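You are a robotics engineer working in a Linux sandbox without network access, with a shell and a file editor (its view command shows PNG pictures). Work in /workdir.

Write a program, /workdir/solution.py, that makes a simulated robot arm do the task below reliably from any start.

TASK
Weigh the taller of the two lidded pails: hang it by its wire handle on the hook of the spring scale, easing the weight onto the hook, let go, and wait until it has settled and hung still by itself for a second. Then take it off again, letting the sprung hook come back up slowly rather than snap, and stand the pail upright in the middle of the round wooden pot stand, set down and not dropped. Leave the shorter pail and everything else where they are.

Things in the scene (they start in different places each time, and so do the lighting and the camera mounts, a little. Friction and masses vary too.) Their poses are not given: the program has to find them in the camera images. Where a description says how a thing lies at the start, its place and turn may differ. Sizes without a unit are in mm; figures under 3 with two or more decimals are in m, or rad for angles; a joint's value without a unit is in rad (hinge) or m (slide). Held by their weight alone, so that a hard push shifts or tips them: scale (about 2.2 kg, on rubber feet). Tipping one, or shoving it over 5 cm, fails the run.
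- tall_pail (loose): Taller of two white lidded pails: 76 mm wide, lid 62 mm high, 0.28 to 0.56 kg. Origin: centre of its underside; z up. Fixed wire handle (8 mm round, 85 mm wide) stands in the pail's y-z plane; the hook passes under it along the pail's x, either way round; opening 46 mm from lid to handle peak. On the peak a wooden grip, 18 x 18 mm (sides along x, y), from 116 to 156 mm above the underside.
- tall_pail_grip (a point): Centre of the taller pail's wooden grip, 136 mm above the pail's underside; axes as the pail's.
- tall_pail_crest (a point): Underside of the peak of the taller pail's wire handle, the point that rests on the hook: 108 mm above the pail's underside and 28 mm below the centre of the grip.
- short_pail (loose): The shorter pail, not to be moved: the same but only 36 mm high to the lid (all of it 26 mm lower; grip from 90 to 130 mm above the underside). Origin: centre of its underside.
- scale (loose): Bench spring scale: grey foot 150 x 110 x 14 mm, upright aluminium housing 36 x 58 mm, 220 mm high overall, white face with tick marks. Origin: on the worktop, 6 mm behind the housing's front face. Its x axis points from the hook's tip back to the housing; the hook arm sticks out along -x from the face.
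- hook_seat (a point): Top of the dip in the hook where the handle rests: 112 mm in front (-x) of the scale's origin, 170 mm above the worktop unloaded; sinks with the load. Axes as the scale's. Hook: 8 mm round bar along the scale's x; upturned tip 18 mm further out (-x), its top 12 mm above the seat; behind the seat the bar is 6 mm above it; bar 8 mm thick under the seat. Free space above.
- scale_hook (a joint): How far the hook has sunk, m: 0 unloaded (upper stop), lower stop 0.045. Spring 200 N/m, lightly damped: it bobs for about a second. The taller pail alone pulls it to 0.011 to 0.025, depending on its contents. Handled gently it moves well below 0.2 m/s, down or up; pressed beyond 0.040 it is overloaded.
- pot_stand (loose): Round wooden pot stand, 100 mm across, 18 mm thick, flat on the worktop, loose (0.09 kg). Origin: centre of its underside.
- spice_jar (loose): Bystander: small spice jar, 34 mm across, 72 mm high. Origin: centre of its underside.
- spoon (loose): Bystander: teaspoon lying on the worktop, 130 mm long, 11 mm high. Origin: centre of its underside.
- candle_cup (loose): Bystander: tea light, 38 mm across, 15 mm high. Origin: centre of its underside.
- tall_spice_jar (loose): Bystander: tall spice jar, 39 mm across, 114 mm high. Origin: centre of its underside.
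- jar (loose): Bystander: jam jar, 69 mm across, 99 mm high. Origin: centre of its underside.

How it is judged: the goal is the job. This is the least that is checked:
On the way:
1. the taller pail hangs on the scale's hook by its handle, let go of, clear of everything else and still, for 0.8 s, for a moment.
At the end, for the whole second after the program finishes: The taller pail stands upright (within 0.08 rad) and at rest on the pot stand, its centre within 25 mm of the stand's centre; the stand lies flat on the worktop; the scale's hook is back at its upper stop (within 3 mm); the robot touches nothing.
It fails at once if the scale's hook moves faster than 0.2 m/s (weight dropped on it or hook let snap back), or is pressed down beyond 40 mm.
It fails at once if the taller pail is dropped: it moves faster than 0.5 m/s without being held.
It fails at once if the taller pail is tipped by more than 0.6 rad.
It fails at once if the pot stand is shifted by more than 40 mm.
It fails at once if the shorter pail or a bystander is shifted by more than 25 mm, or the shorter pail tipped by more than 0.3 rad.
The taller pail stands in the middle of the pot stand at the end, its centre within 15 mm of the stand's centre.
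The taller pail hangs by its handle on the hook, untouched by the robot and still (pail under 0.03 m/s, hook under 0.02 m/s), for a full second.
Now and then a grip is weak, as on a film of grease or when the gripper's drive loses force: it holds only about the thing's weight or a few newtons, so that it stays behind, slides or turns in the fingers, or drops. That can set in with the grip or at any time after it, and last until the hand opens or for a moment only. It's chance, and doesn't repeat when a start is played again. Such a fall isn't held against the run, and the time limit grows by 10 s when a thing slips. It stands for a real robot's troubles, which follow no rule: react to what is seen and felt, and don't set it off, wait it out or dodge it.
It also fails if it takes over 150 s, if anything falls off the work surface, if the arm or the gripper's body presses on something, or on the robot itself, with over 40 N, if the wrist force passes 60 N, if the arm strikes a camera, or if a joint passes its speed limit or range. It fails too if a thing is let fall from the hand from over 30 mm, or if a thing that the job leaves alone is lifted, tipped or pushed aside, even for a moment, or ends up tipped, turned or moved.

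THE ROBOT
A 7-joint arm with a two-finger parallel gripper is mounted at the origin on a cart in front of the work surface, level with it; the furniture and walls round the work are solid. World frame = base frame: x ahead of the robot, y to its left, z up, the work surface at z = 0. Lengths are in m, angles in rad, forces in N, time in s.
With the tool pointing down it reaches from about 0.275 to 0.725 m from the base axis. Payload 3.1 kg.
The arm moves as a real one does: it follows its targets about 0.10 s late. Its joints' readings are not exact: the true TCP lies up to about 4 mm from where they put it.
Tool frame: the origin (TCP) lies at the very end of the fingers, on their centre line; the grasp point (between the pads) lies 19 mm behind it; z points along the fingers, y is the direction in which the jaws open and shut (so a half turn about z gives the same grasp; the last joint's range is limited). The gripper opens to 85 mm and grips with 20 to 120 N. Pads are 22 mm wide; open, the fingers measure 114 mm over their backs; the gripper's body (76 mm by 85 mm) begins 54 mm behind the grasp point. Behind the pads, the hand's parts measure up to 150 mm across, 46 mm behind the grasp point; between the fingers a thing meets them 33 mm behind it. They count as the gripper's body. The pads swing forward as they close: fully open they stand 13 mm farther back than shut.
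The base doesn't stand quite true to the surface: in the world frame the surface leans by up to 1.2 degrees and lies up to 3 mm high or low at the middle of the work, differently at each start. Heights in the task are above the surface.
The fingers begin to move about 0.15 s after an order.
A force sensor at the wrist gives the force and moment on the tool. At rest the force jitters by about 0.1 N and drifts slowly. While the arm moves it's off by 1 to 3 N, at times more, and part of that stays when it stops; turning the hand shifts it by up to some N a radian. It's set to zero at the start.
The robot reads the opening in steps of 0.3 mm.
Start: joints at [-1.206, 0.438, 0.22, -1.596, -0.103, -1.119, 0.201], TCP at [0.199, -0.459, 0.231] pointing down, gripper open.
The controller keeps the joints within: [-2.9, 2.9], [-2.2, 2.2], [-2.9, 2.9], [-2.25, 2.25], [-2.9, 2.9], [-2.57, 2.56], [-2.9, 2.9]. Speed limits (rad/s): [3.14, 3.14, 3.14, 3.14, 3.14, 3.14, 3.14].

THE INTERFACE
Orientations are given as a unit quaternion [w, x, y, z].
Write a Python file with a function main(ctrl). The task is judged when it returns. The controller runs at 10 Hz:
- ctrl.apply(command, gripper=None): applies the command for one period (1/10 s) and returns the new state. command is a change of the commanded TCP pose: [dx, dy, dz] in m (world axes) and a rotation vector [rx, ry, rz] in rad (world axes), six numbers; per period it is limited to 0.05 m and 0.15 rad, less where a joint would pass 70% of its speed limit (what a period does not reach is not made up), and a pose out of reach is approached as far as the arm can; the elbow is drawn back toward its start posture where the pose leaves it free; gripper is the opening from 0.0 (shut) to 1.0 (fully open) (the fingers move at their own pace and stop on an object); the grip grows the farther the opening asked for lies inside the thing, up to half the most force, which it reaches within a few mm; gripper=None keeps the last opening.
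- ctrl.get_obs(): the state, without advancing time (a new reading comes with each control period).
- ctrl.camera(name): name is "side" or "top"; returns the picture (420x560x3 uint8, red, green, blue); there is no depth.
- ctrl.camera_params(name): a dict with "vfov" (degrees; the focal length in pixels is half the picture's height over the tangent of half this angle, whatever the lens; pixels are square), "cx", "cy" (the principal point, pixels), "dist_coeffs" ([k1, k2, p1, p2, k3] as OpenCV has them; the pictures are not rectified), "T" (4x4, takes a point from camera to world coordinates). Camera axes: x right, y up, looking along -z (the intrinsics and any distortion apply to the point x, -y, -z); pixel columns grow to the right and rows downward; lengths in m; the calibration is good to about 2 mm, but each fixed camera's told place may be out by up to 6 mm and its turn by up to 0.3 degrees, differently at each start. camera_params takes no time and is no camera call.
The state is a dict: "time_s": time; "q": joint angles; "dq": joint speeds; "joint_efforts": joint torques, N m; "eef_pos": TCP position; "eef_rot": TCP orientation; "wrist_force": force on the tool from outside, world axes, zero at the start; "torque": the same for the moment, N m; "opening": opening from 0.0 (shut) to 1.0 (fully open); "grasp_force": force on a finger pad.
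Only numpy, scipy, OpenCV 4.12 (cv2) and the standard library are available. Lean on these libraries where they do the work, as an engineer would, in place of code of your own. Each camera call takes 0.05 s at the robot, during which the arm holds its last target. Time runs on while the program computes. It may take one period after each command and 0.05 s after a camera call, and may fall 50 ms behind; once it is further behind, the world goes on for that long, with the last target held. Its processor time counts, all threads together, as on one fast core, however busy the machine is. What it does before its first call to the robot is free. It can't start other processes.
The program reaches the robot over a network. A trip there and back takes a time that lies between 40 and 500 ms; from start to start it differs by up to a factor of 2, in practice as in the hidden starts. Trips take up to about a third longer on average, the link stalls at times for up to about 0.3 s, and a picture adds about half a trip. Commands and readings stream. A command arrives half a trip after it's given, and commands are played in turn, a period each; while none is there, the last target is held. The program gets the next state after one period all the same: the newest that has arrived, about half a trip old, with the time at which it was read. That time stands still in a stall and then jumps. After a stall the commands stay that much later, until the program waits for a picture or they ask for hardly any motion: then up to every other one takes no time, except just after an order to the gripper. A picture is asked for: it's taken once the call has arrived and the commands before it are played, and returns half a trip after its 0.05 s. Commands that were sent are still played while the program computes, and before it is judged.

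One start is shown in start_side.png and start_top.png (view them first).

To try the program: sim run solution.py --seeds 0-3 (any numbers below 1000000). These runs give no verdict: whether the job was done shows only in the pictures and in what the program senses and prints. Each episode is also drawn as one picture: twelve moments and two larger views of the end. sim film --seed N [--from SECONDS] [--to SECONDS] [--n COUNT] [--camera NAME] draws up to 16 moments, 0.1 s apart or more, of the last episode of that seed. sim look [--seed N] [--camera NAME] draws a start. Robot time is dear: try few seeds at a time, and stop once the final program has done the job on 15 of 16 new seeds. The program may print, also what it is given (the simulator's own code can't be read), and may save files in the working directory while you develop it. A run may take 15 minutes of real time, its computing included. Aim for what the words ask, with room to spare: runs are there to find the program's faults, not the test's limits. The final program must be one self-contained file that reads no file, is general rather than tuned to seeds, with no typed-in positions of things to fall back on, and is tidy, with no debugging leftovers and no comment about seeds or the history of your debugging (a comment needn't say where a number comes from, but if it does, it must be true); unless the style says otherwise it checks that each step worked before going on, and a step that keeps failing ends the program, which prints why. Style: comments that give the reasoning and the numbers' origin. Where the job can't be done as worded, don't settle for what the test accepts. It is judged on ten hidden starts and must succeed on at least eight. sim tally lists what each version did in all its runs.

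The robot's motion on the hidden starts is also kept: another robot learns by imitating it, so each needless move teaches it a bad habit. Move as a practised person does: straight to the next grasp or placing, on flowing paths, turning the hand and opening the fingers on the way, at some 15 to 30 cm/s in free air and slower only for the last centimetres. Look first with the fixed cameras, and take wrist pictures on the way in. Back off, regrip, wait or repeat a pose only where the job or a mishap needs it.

View /workdir/start_side.png

View /workdir/start_top.png

```bash
cd /workdir; ls -la; sim --help; sim run --help; sim look --help; sim film --help; nproc; python3 -c "import cv2,scipy,numpy;print(cv2.__version__,scipy.__version__,numpy.__version__)"; python3 -c "import matplotlib"
```

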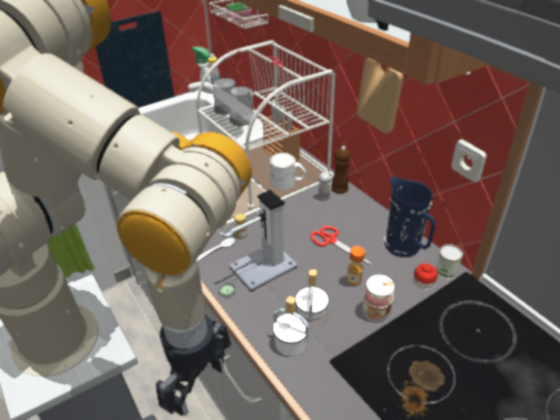

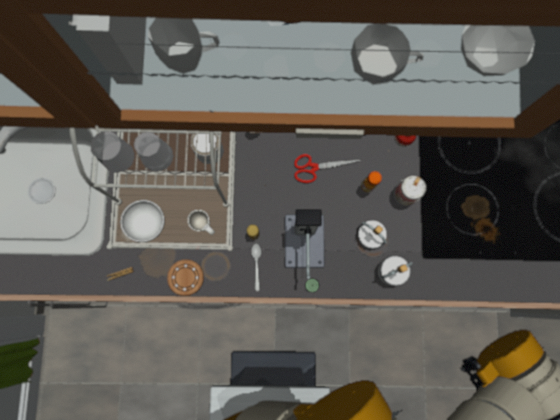

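```text
total 652
drwxr-xr-x  3 agent agent   4096 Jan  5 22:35 .
drwxr-xr-x 23 root  root    4096 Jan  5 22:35 ..
drwxr-xr-x  2 agent agent   4096 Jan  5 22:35 pics
-rw-r--r--  1 agent agent 335308 Jan  1  1970 start_side.png
-rw-r--r--  1 agent agent 319420 Jan  1  1970 start_top.png
usage: sim [-h] {run,look,film,tally} ...

positional arguments:
  {run,look,film,tally}

options:
  -h, --help            show this help message and exit
usage: sim run [-h] [--seeds SEEDS] [--film] program

positional arguments:
  program

options:
  -h, --help     show this help message and exit
  --seeds SEEDS
  --film
usage: sim look [-h] [--seed SEED] [--camera CAMERA]

options:
  -h, --help       show this help message and exit
  --seed SEED
  --camera CAMERA
usage: sim film [-h] [--seed SEED] [--from START] [--to STOP] [--n N]
                [--camera CAMERA]

options:
  -h, --help       show this help message and exit
  --seed SEED
  --from START
  --to STOP
  --n N
  --camera CAMERA
4
4.12.0 1.16.1 2.3.5
Traceback (most recent call last):
  File "<string>", line 1, in <module>
    import matplotlib
ModuleNotFoundError: No module named 'matplotlib'
```

```bash
cd /workdir; for s in 0 1 2 3; do sim look --seed $s; done; ls -la pics; sim tally
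```

```text
picture: /workdir/pics/look_1.png
picture: /workdir/pics/look_2.png
picture: /workdir/pics/look_3.png
picture: /workdir/pics/look_4.png
total 1276
drwxr-xr-x 2 agent agent   4096 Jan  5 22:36 .
drwxr-xr-x 3 agent agent   4096 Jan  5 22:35 ..
-rw-r--r-- 1 agent agent 319322 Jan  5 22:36 look_1.png
-rw-r--r-- 1 agent agent 326650 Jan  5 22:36 look_2.png
-rw-r--r-- 1 agent agent 326761 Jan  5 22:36 look_3.png
-rw-r--r-- 1 agent agent 323409 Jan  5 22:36 look_4.png
no runs yet
```

View /workdir/pics/look_1.png

View /workdir/pics/look_2.png

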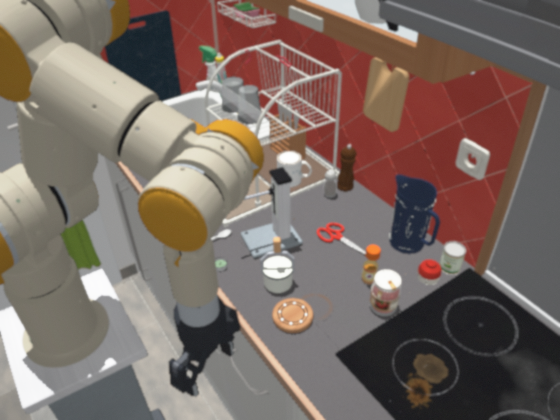

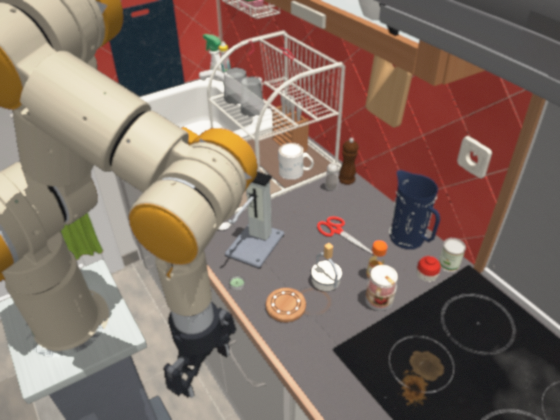

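```bash
cd /workdir; mkdir -p data; cat > grab.py <<'E'
import numpy as np, cv2, pickle, glob, time
def main(ctrl):
    d={}
    for c in ("top","side"):
        d[c]=ctrl.camera(c); d[c+"_p"]=ctrl.camera_params(c)
    d["obs"]=ctrl.get_obs()
    key="%.6f"%np.array(d["top_p"]["T"])[0,3]
    pickle.dump(d,open("/workdir/data/s_%s.pkl"%key,"wb"))
    print(key); print(d["top_p"],d["side_p"],d["obs"])
E
time sim run grab.py --seeds 0-11 > grab.log; head -c 5000 grab.log; ls -lt data
```

```text
seed 0: ran (2.48 s)
  peaks (forces smoothed over 0.04 s; joint_speed as a share of its limit): {'wrist_N': 0.42, 'joint_speed': 0.0}
  printed:
    0.384769
    {'vfov': 44.46325422911402, 'cx': 288.50794932313147, 'cy': 212.6294006611842, 'dist_coeffs': array([0.04212397, 0.        , 0.        , 0.        , 0.        ]), 'T': array([[ 2.58655830e-03,  9.83413778e-01, -1.81357800e-01,
             3.84769403e-01],
           [-9.99958453e-01,  9.58331234e-04, -9.06503439e-03,
            -3.30971415e-02],
           [-8.74087887e-03,  1.81373713e-01,  9.83375398e-01,
             1.41832318e+00],
           [ 0.00000000e+00,  0.00000000e+00,  0.00000000e+00,
             1.00000000e+00]])} {'vfov': 46.20880808088064, 'cx': 280.64795962100834, 'cy': 210.6815311182919, 'dist_coeffs': array([-0.1380296,  0.       ,  0.       ,  0.       ,  0.       ]), 'T': array([[ 0.82739698,  0.36642498, -0.42561364,  0.04656228],
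           [-0.56101488,  0.50415447, -0.65657488, -0.90884326],
           [-0.02601042,  0.78202366,  0.62270575,  0.94138911],
           [ 0.        ,  0.        ,  0.        ,  1.        ]])} {'time_s': 0.975, 'q': array([-1.20561511,  0.44510562,  0.22053831, -1.60165036, -0.10170351,
           -1.1193798 ,  0.20130012]), 'dq': array([-0.00012991,  0.00069589, -0.00042759,  0.0002353 ,  0.00089395,
           -0.00097043,  0.00036076]), 'joint_efforts': array([-8.59786620e-01, -6.17385676e+01, -3.46728207e+00,  2.08767112e+01,
           -1.86200556e+00, -1.11668227e-01, -3.00978947e-03]), 'eef_pos': array([ 0.19769164, -0.45492222,  0.22585117]), 'eef_rot': array([-0.0039715 ,  0.83612186, -0.54850341, -0.00533524]), 'wrist_force': array([-0.10211419, -0.06219898, -0.12104015]), 'torque': array([-0.00754965,  0.00398264, -0.00768585]), 'grasp_force': 0.0, 'opening': 1.0012177985948476}
seed 1: ran (2.4 s)
  peaks (forces smoothed over 0.04 s; joint_speed as a share of its limit): {'wrist_N': 0.22, 'joint_speed': 0.0}
  printed:
    0.407449
    {'vfov': 44.46325422911402, 'cx': 288.50794932313147, 'cy': 212.6294006611842, 'dist_coeffs': array([0.04212397, 0.        , 0.        , 0.        , 0.        ]), 'T': array([[-0.01900787,  0.98980784, -0.14113521,  0.40744943],
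           [-0.99980606, -0.01808998,  0.00778389, -0.02645294],
           [ 0.00515142,  0.14125579,  0.98995973,  1.41442222],
           [ 0.        ,  0.        ,  0.        ,  1.        ]])} {'vfov': 46.20880808088064, 'cx': 280.64795962100834, 'cy': 210.6815311182919, 'dist_coeffs': array([-0.1380296,  0.       ,  0.       ,  0.       ,  0.       ]), 'T': array([[ 0.83514753,  0.37781472, -0.39973071,  0.07999617],
           [-0.54960498,  0.54479667, -0.633349  , -0.89224959],
           [-0.02151662,  0.74863384,  0.66263445,  0.98113953],
           [ 0.        ,  0.        ,  0.        ,  1.        ]])} {'time_s': 0.8833, 'q': array([-1.20585062,  0.43792261,  0.22041056, -1.60168102, -0.10173313,
           -1.11939636,  0.20130064]), 'dq': array([ 0.00037575, -0.00034391, -0.00098471,  0.00064231,  0.0008054 ,
           -0.0003412 , -0.00017976]), 'joint_efforts': array([ 6.51487526e-01, -8.77131715e+01, -2.81929376e+00,  2.09424877e+01,
           -1.83012527e+00, -9.91138927e-02, -1.54564201e-04]), 'eef_pos': array([ 0.19785634, -0.45589766,  0.22941238]), 'eef_rot': array([-0.00184552,  0.83604441, -0.54865313, -0.0024648 ]), 'wrist_force': array([-0.15403064,  0.2385874 , -0.23724604]), 'torque': array([-0.01163742,  0.01174746,  0.00128407]), 'grasp_force': 0.0, 'opening': 1.0012177985948476}
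seed 2: ran (2.31 s)
  peaks (forces smoothed over 0.04 s; joint_speed as a share of its limit): {'wrist_N': 0.22, 'joint_speed': 0.0}
  printed:
    0.365262
    {'vfov': 44.46325422911402, 'cx': 288.50794932313147, 'cy': 212.6294006611842, 'dist_coeffs': array([0.04212397, 0.        , 0.        , 0.        , 0.        ]), 'T': array([[-0.02897236,  0.98313292, -0.1805831 ,  0.36526207],
           [-0.99933997, -0.03244939, -0.0163295 , -0.05549369],
           [-0.02191388,  0.17999081,  0.98342417,  1.43824657],
           [ 0.        ,  0.        ,  0.        ,  1.        ]])} {'vfov': 46.20880808088064, 'cx': 280.64795962100834, 'cy': 210.6815311182919, 'dist_coeffs': array([-0.1380296,  0.       ,  0.       ,  0.       ,  0.       ]), 'T': array([[ 0.83865245,  0.34666211, -0.4201041 ,  0.06552086],
           [-0.54430316,  0.50523206, -0.6696825 , -0.91168051],
           [-0.01990349,  0.79029485,  0.61240338,  0.95187122],
           [ 0.        ,  0.        ,  0.        ,  1.        ]])} {'time_s': 0.8583, 'q': array([-1.20556749,  0.43792199,  0.22055289, -1.6016937 , -0.10168745,
           -1.1193991 ,  0.20129783]), 'dq': array([ 4.61497827e-04, -4.15726918e-04,  4.39899156e-04, -3.30598736e-04,
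           -4.19074611e-04,  4.29265472e-05,  2.71002922e-04]), 'joint_efforts': array([-1.23903514e+00, -8.72266748e+01, -3.52494281e+00,  2.10183454e+01,
           -1.89001459e+00, -1.26914511e-04, -2.317total 16560
-rw-r--r-- 1 agent agent 1412671 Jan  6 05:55 s_0.369490.pkl
-rw-r--r-- 1 agent agent 1412671 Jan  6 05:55 s_0.350636.pkl
-rw-r--r-- 1 agent agent 1412671 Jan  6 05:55 s_0.392905.pkl
-rw-r--r-- 1 agent agent 1412671 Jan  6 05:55 s_0.377575.pkl
-rw-r--r-- 1 agent agent 1412671 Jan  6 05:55 s_0.388993.pkl
-rw-r--r-- 1 agent agent 1412671 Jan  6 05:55 s_0.402809.pkl
-rw-r--r-- 1 agent agent 1412671 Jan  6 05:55 s_0.361200.pkl
-rw-r--r-- 1 agent agent 1412671 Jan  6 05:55 s_0.372184.pkl
-rw-r--r-- 1 agent agent 1412671 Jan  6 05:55 s_0.357161.pkl
-rw-r--r-- 1 agent agent 1412671 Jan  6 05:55 s_0.384769.pkl
-rw-r--r-- 1 agent agent 1412671 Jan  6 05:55 s_0.407449.pkl
-rw-r--r-- 1 agent agent 1412671 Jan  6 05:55 s_0.365262.pkl

real	0m24.423s
user	0m0.031s
sys	0m0.009s
```

```bash
cd /workdir; cat > ren.py <<'E'
import re,os,sys
t=open(sys.argv[1]).read()
for s,k in re.findall(r"seed (\d+): ran.*?printed:\s+(\S+)",t,re.S):
    if os.path.exists(f"data/s_{k}.pkl"): os.rename(f"data/s_{k}.pkl",f"data/start{s}.pkl")
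E
python3 ren.py grab.log; cat > mont.py <<'E'
import pickle,cv2,numpy as np
T=[];S=[]
for s in range(12):
    d=pickle.load(open(f"data/start{s}.pkl","rb"))
    T.append(cv2.resize(d["top"][130:320,120:450,::-1],None,fx=2,fy=2,interpolation=cv2.INTER_CUBIC))
    S.append(cv2.resize(d["side"][150:370,170:420,::-1],None,fx=2,fy=2,interpolation=cv2.INTER_CUBIC))
cv2.imwrite("pics/mt.png",np.vstack([np.hstack(T[i:i+3]) for i in range(0,12,3)]))
cv2.imwrite("pics/ms.png",np.vstack([np.hstack(S[i:i+4]) for i in range(0,12,4)]))
E
python3 mont.py
```

View /workdir/pics/mt.png

View /workdir/pics/ms.png

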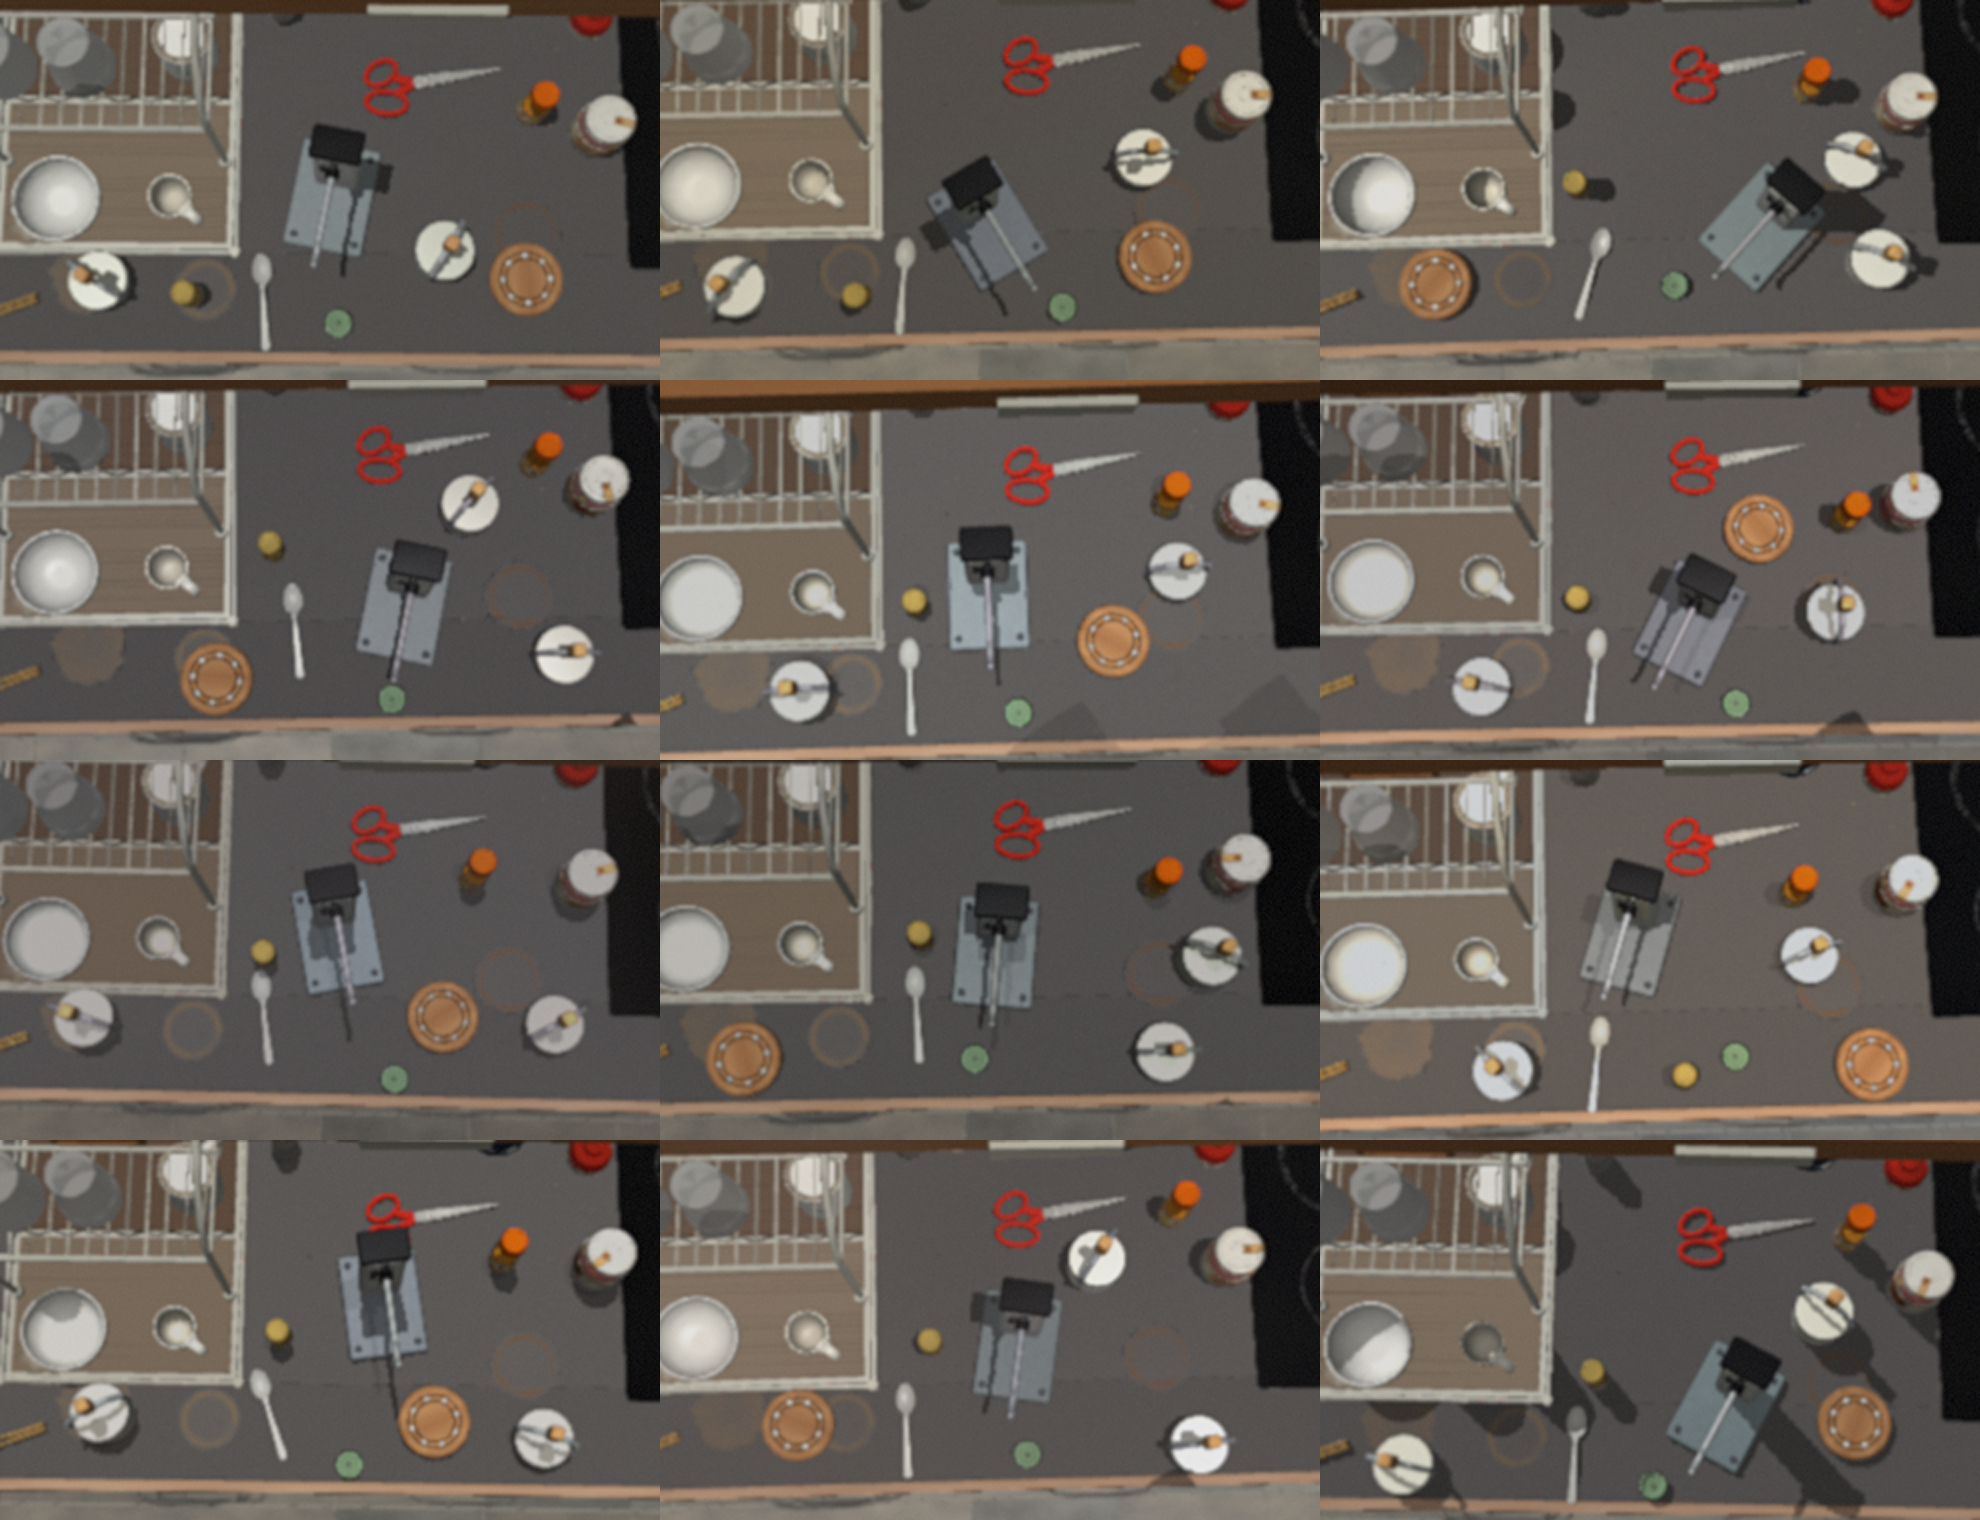

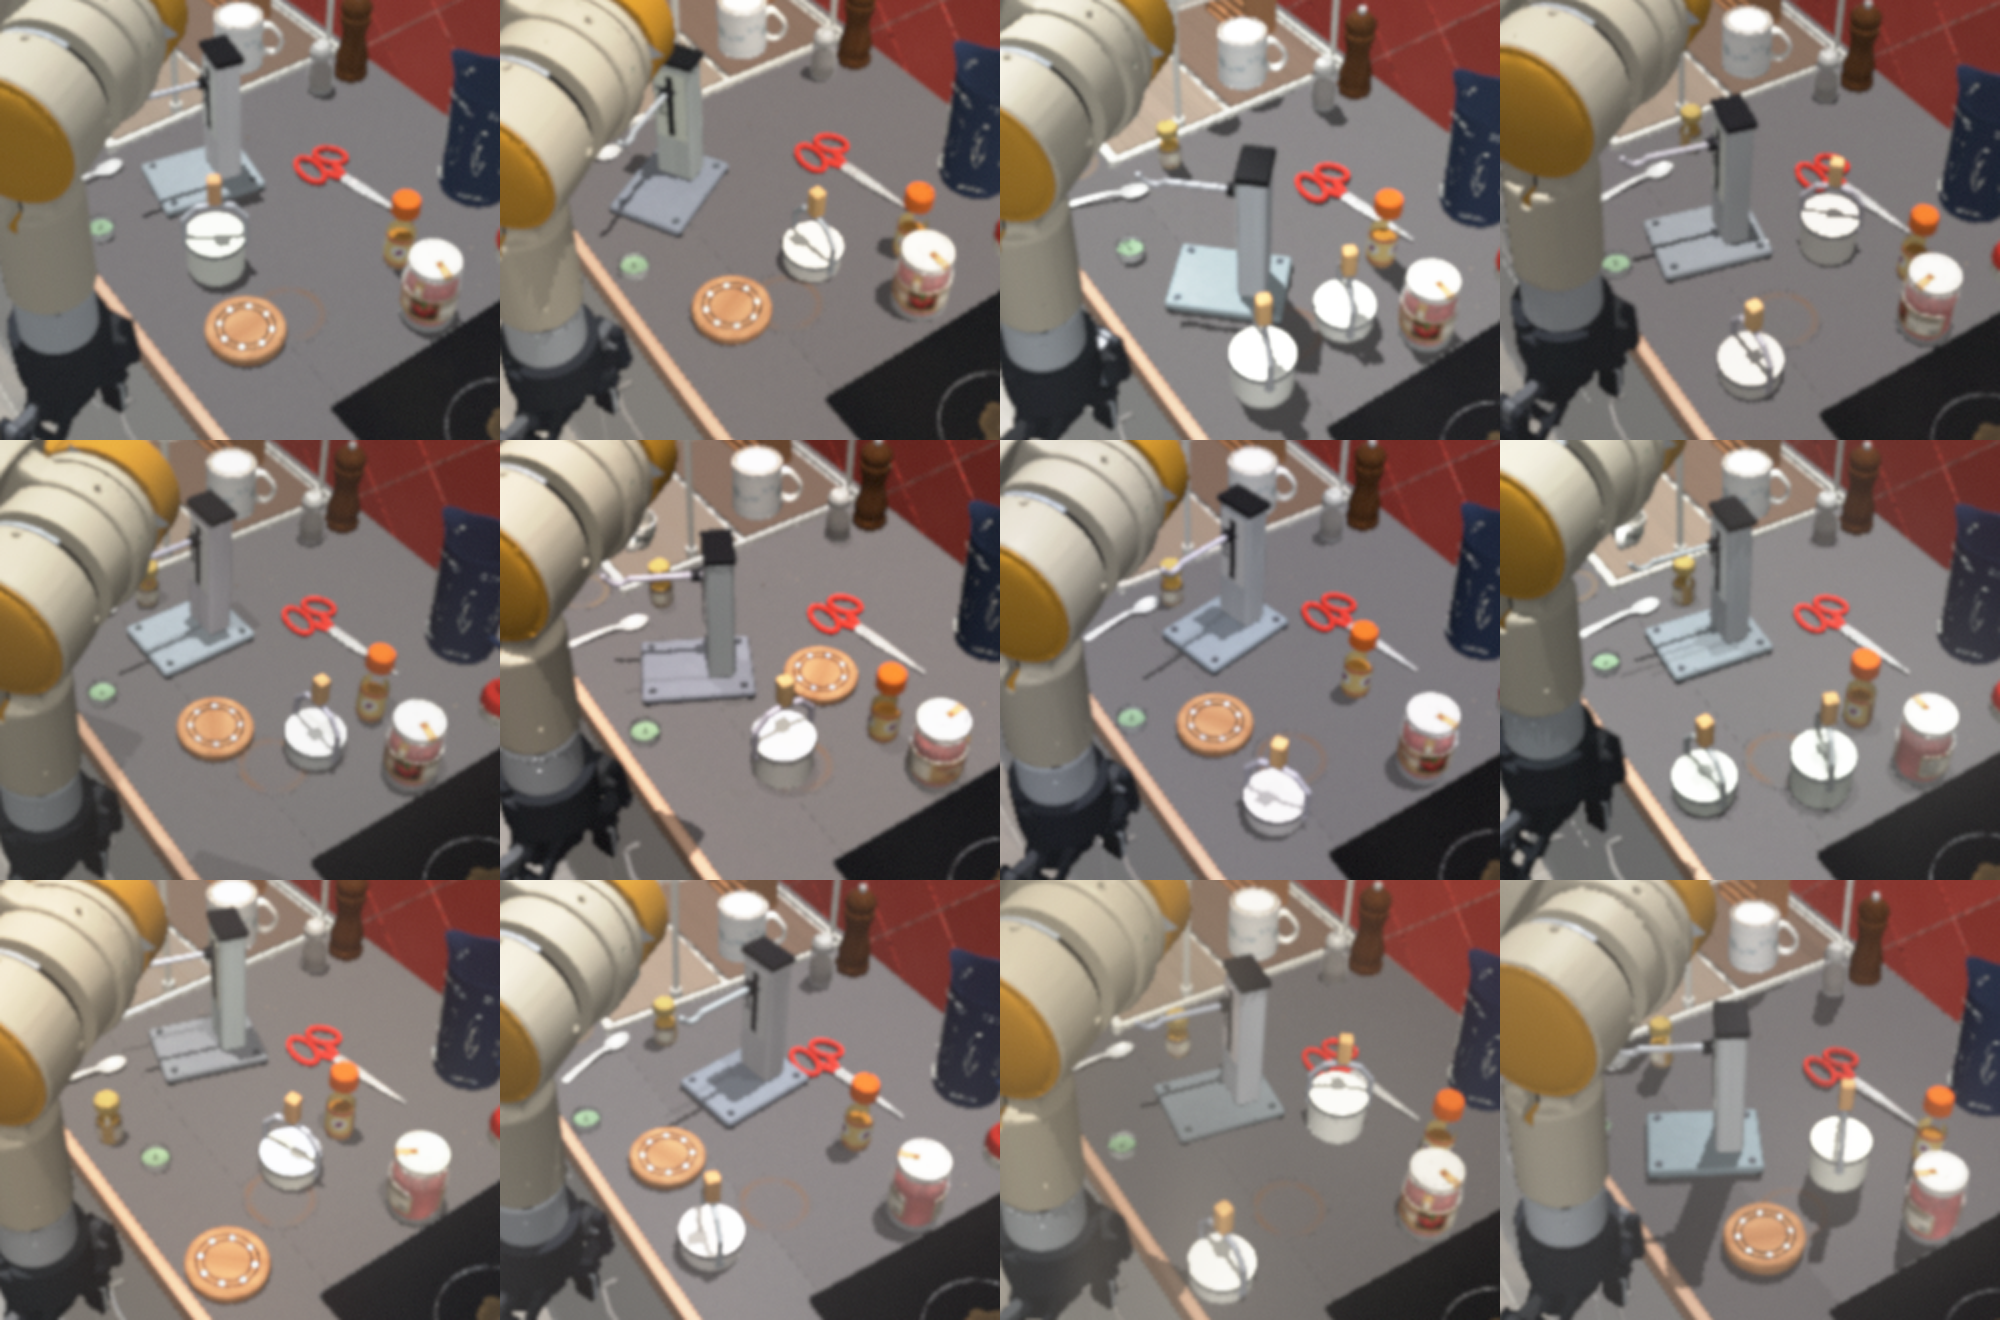

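```bash
cd /workdir; cat > zoom.py <<'E'
import pickle,cv2,numpy as np
def c(s,cam,x,y,r,f):
    d=pickle.load(open(f"data/start{s}.pkl","rb"))
    return cv2.resize(d[cam][y-r:y+r,x-r:x+r,::-1],(480,480),interpolation=cv2.INTER_CUBIC)
a=[c(0,"top",342,255,24,0),c(0,"side",278,265,30,0),c(10,"side",339,255,30,0),c(11,"side",340,280,30,0)]
b=[c(4,"top",284,238,44,0),c(2,"top",341,243,44,0),c(2,"side",280,265,52,0),c(5,"side",262,240,52,0)]
cv2.imwrite("pics/z.png",np.vstack([np.hstack(a),np.hstack(b)]))
d=pickle.load(open(f"data/start2.pkl","rb"))
cv2.imwrite("pics/z2.png",cv2.resize(np.hstack([d["top"],d["side"]])[...,::-1],None,fx=1.75,fy=1.75,interpolation=cv2.INTER_CUBIC))
E
python3 zoom.py; grep -E "^seed" grab.log
```

View /workdir/pics/z.png

View /workdir/pics/z2.png

```text
seed 0: ran (2.48 s)
seed 1: ran (2.4 s)
seed 2: ran (2.31 s)
seed 3: ran (2.56 s)
seed 4: ran (2.99 s)
seed 5: ran (2.71 s)
seed 6: ran (3.0 s)
seed 7: ran (2.28 s)
seed 8: ran (2.62 s)
seed 9: ran (2.46 s)
seed 10: ran (2.56 s)
seed 11: ran (2.45 s)
```

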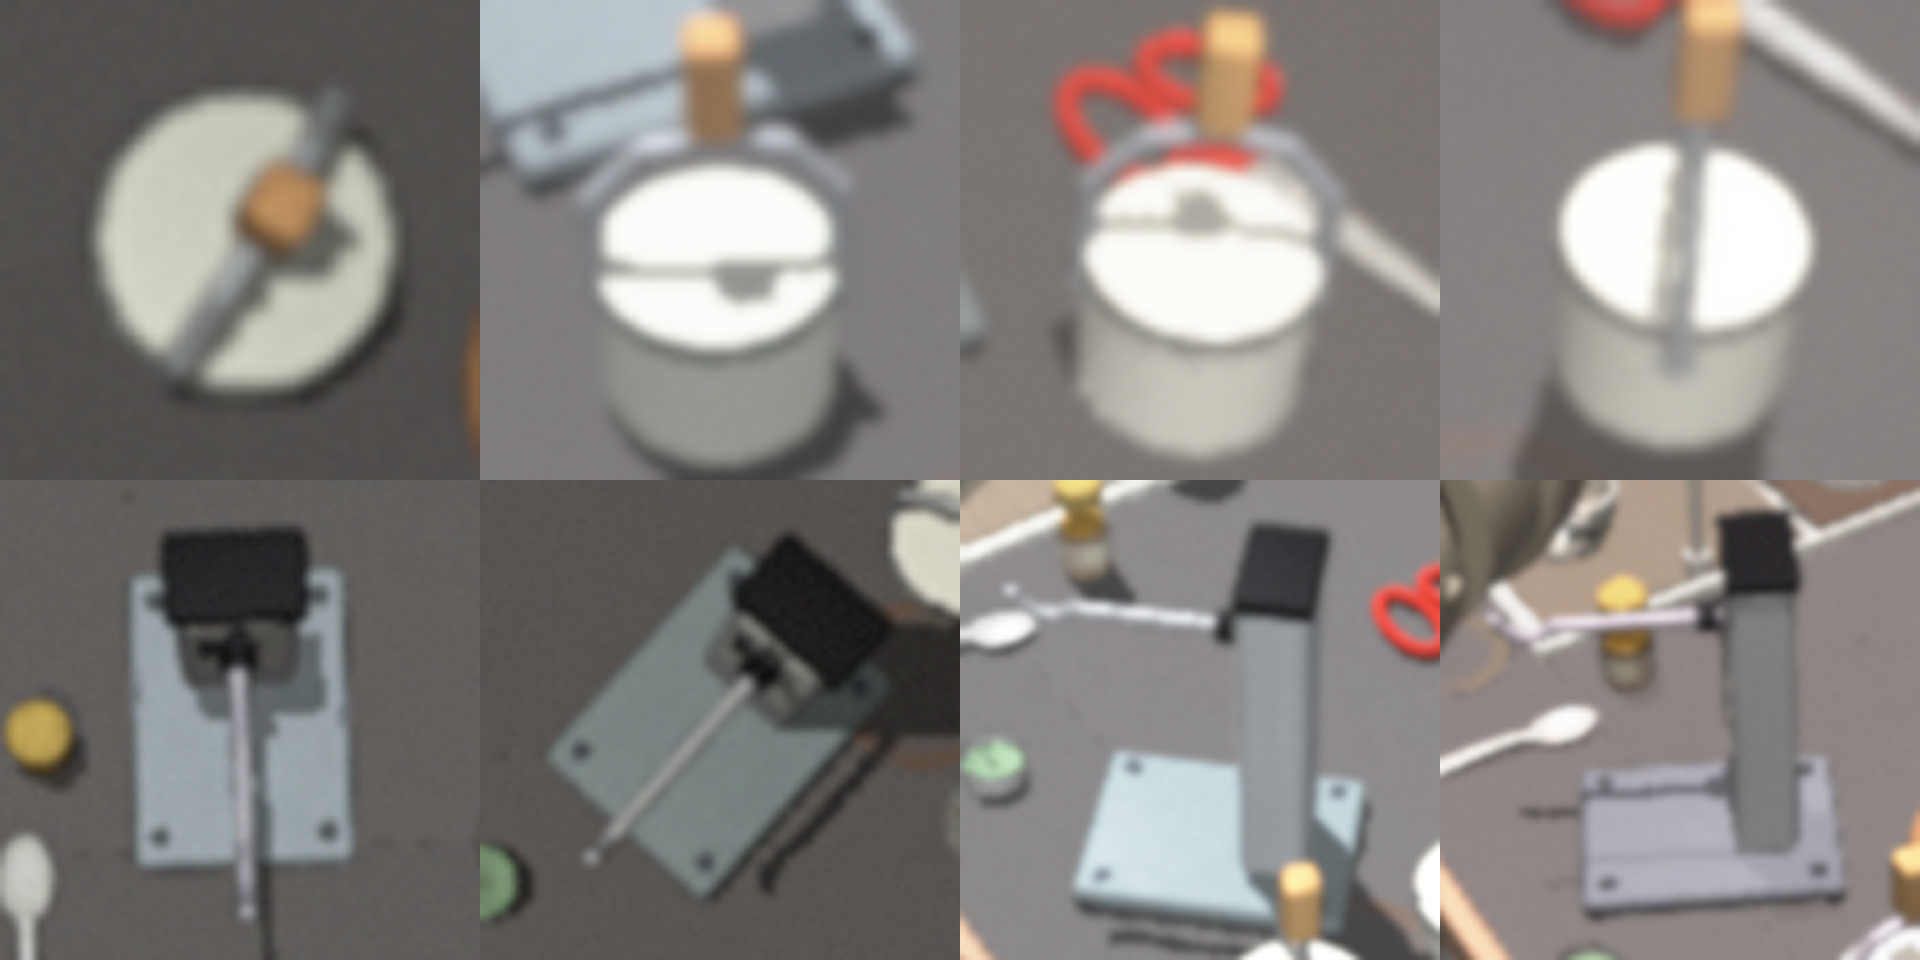

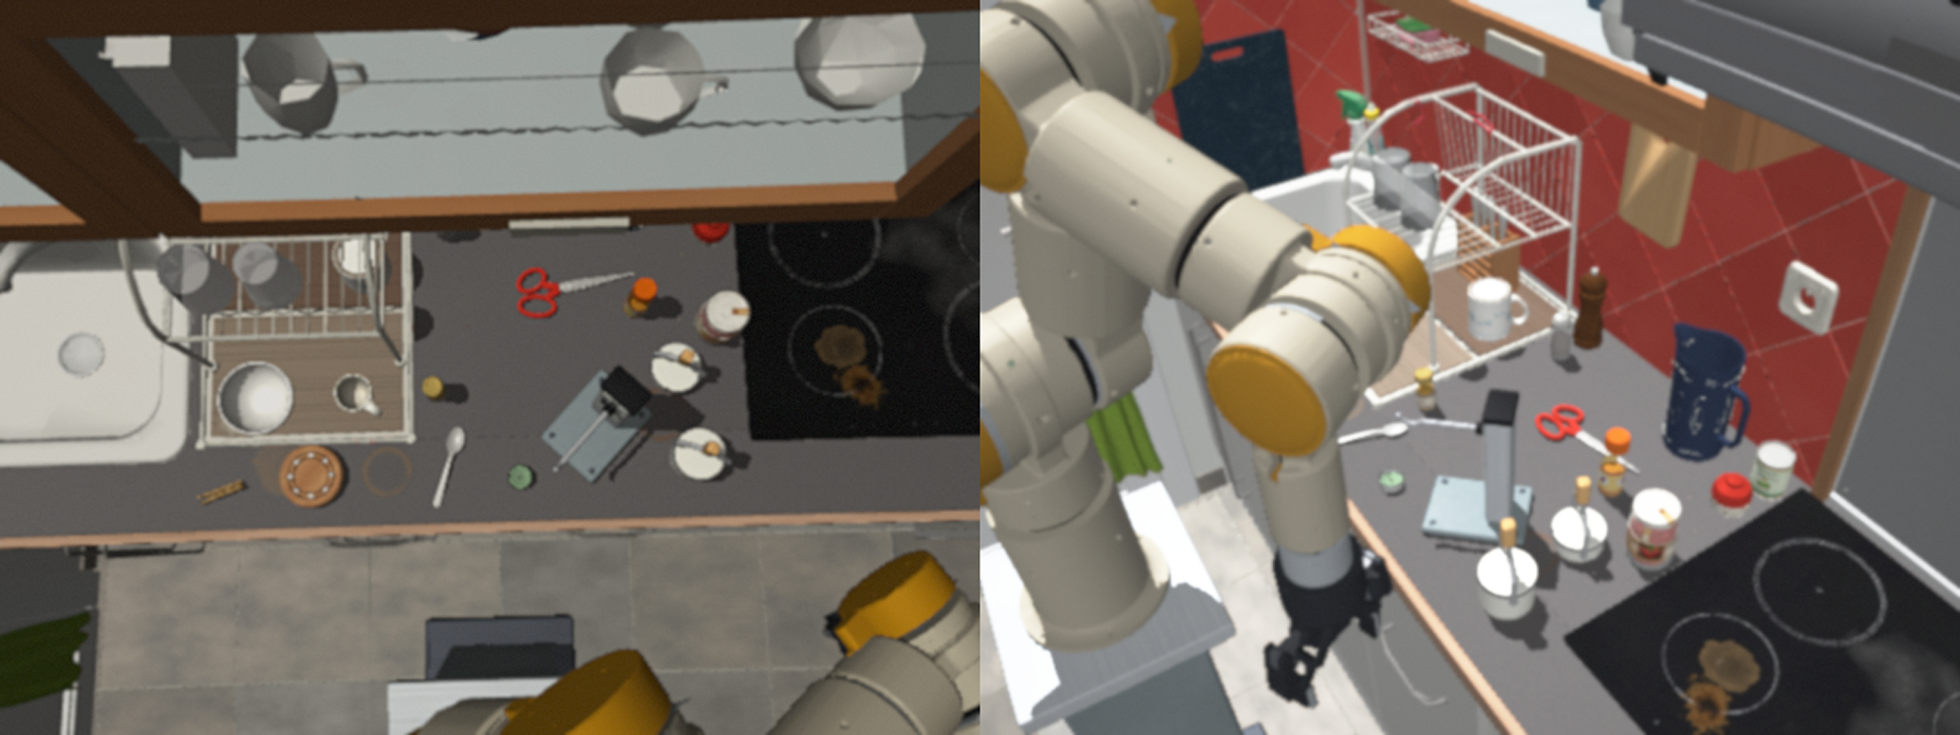

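```bash
cd /workdir; cat > tri.py <<'E'
import pickle,cv2,numpy as np
d=pickle.load(open("data/start2.pkl","rb"))
def ray(c,uv):
    p=d[c+"_p"];f=210/np.tan(np.radians(p["vfov"])/2);K=np.array([[f,0,p["cx"]],[0,f,p["cy"]],[0,0,1]])
    x,y=cv2.undistortPoints(np.array([[uv]],float),K,p["dist_coeffs"])[0,0]
    v=p["T"][:3,:3]@[x,-y,-1];return p["T"][:3,3],v/np.linalg.norm(v)
def tri(a,b):
    (o,u),(p,v)=ray("top",a),ray("side",b)
    s=np.linalg.lstsq(np.c_[u,-v],p-o,rcond=None)[0];A,B=o+s[0]*u,p+s[1]*v
    return ((A+B)/2).round(4),np.linalg.norm(A-B).round(4)
def big(a,b): return tri(np.array(a)/1.75,(np.array(b)-[980,0])/1.75)
def pl(a,z=0):
    o,u=ray("top",np.array(a)/1.75);return (o+u*(z-o[2])/u[2]).round(3)
print("handle R",big((629,225),(1541,68)));print("handle L",big((510,228),(1487,40)))
print("rack corner",big((412,438),(1376,402)), "rack post base",big((405,365),(1435,370)))
print("rack post top",big((380,325),(1432,255)))
print("edge",pl((200,543)),pl((900,520)),"rack",pl((203,444)),pl((412,438)),"hob",pl((752,438)),"jar",pl((727,313),.1),pl((645,290),.114))
def z(a,b): return tri((np.array(a)-[480,480]+.5)*88/480+[341-44,243-44]-.5,(np.array(b)-[960,480]+.5)*104/480+[280-52,265-52]-.5)
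for n,a,b in [("foot FL",(547,757),(1116,752)),("foot FR",(705,898),(1074,896)),("foot BL",(735,546),(1365,781)),("cap FL",(733,598),(1255,524)),("cap BL",(787,535),(1329,531)),("cap BR",(892,626),(1312,606)),("cap FR",(835,690),(1236,598)),("tip",(591,857),(1010,590))]: print(n,z(a,b))
E
python3 tri.py
```

```text
handle R (array([ 0.6428, -0.1592,  0.6409]), np.float64(0.0071))
handle L (array([ 0.6433, -0.0498,  0.6455]), np.float64(0.0053))
rack corner (array([0.5226, 0.1187, 0.0219]), np.float64(0.0033)) rack post base (array([0.6412, 0.1264, 0.0326]), np.float64(0.0021))
rack post top (array([0.6519, 0.1311, 0.2575]), np.float64(0.0009))
edge [0.372 0.456 0.   ] [ 0.376 -0.637  0.   ] rack [0.528 0.457 0.   ] [0.527 0.121 0.   ] hob [ 0.51  -0.421  0.   ] jar [ 0.691 -0.373  0.1  ] [ 0.728 -0.249  0.114]
foot FL (array([ 0.5197, -0.0849,  0.018 ]), np.float64(0.0022))
foot FR (array([ 0.4462, -0.162 ,  0.0115]), np.float64(0.0031))
foot BL (array([ 0.6253, -0.1853,  0.0183]), np.float64(0.0024))
cap FL (array([ 0.5648, -0.1647,  0.2215]), np.float64(0.0023))
cap BL (array([ 0.5926, -0.1899,  0.221 ]), np.float64(0.0015))
cap BR (array([ 0.5508, -0.2336,  0.2225]), np.float64(0.0006))
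cap FR (array([ 0.5237, -0.2074,  0.2221]), np.float64(0.0002))
tip (array([ 0.4558, -0.0992,  0.1835]), np.float64(0.0032))
```

```bash
cd /workdir; cat >> tri.py <<'E'
def proj(c,P):
    p=d[c+"_p"];f=210/np.tan(np.radians(p["vfov"])/2);q=(np.array(P,float)-p["T"][:3,3])@p["T"][:3,:3]
    x=np.array([q[0],-q[1]])/-q[2];x*=1+p["dist_coeffs"][0]*x@x;return x*f+[p["cx"],p["cy"]]
out=[]
for c in("top","side"):
    im=cv2.resize(d[c][...,::-1],None,fx=3,fy=3,interpolation=cv2.INTER_CUBIC)
    def dot(P,t,col=(0,255,0)):
        u=tuple(((proj(c,P)+.5)*3).astype(int).tolist());cv2.circle(im,u,3,col,-1);cv2.putText(im,t,u,0,.5,col)
    e=d["obs"]["eef_pos"]
    for h in np.arange(0,.5,.05): dot(e+[0,0,h],"%.2f"%h)
    for h in np.arange(0,.5,.05): dot([0,0,h],"%.2f"%h)
    for y in np.arange(-.4,.3,.1):
        for z in (.56,.58,.60,.62): dot([.66,y,z],"%.2f"%z,(255,255,0))
    out.append(im)
cv2.imwrite("pics/z.png",out[1]);cv2.imwrite("pics/z2.png",out[0])
E
python3 tri.py >/dev/null
```

View /workdir/pics/z.png

View /workdir/pics/z2.png

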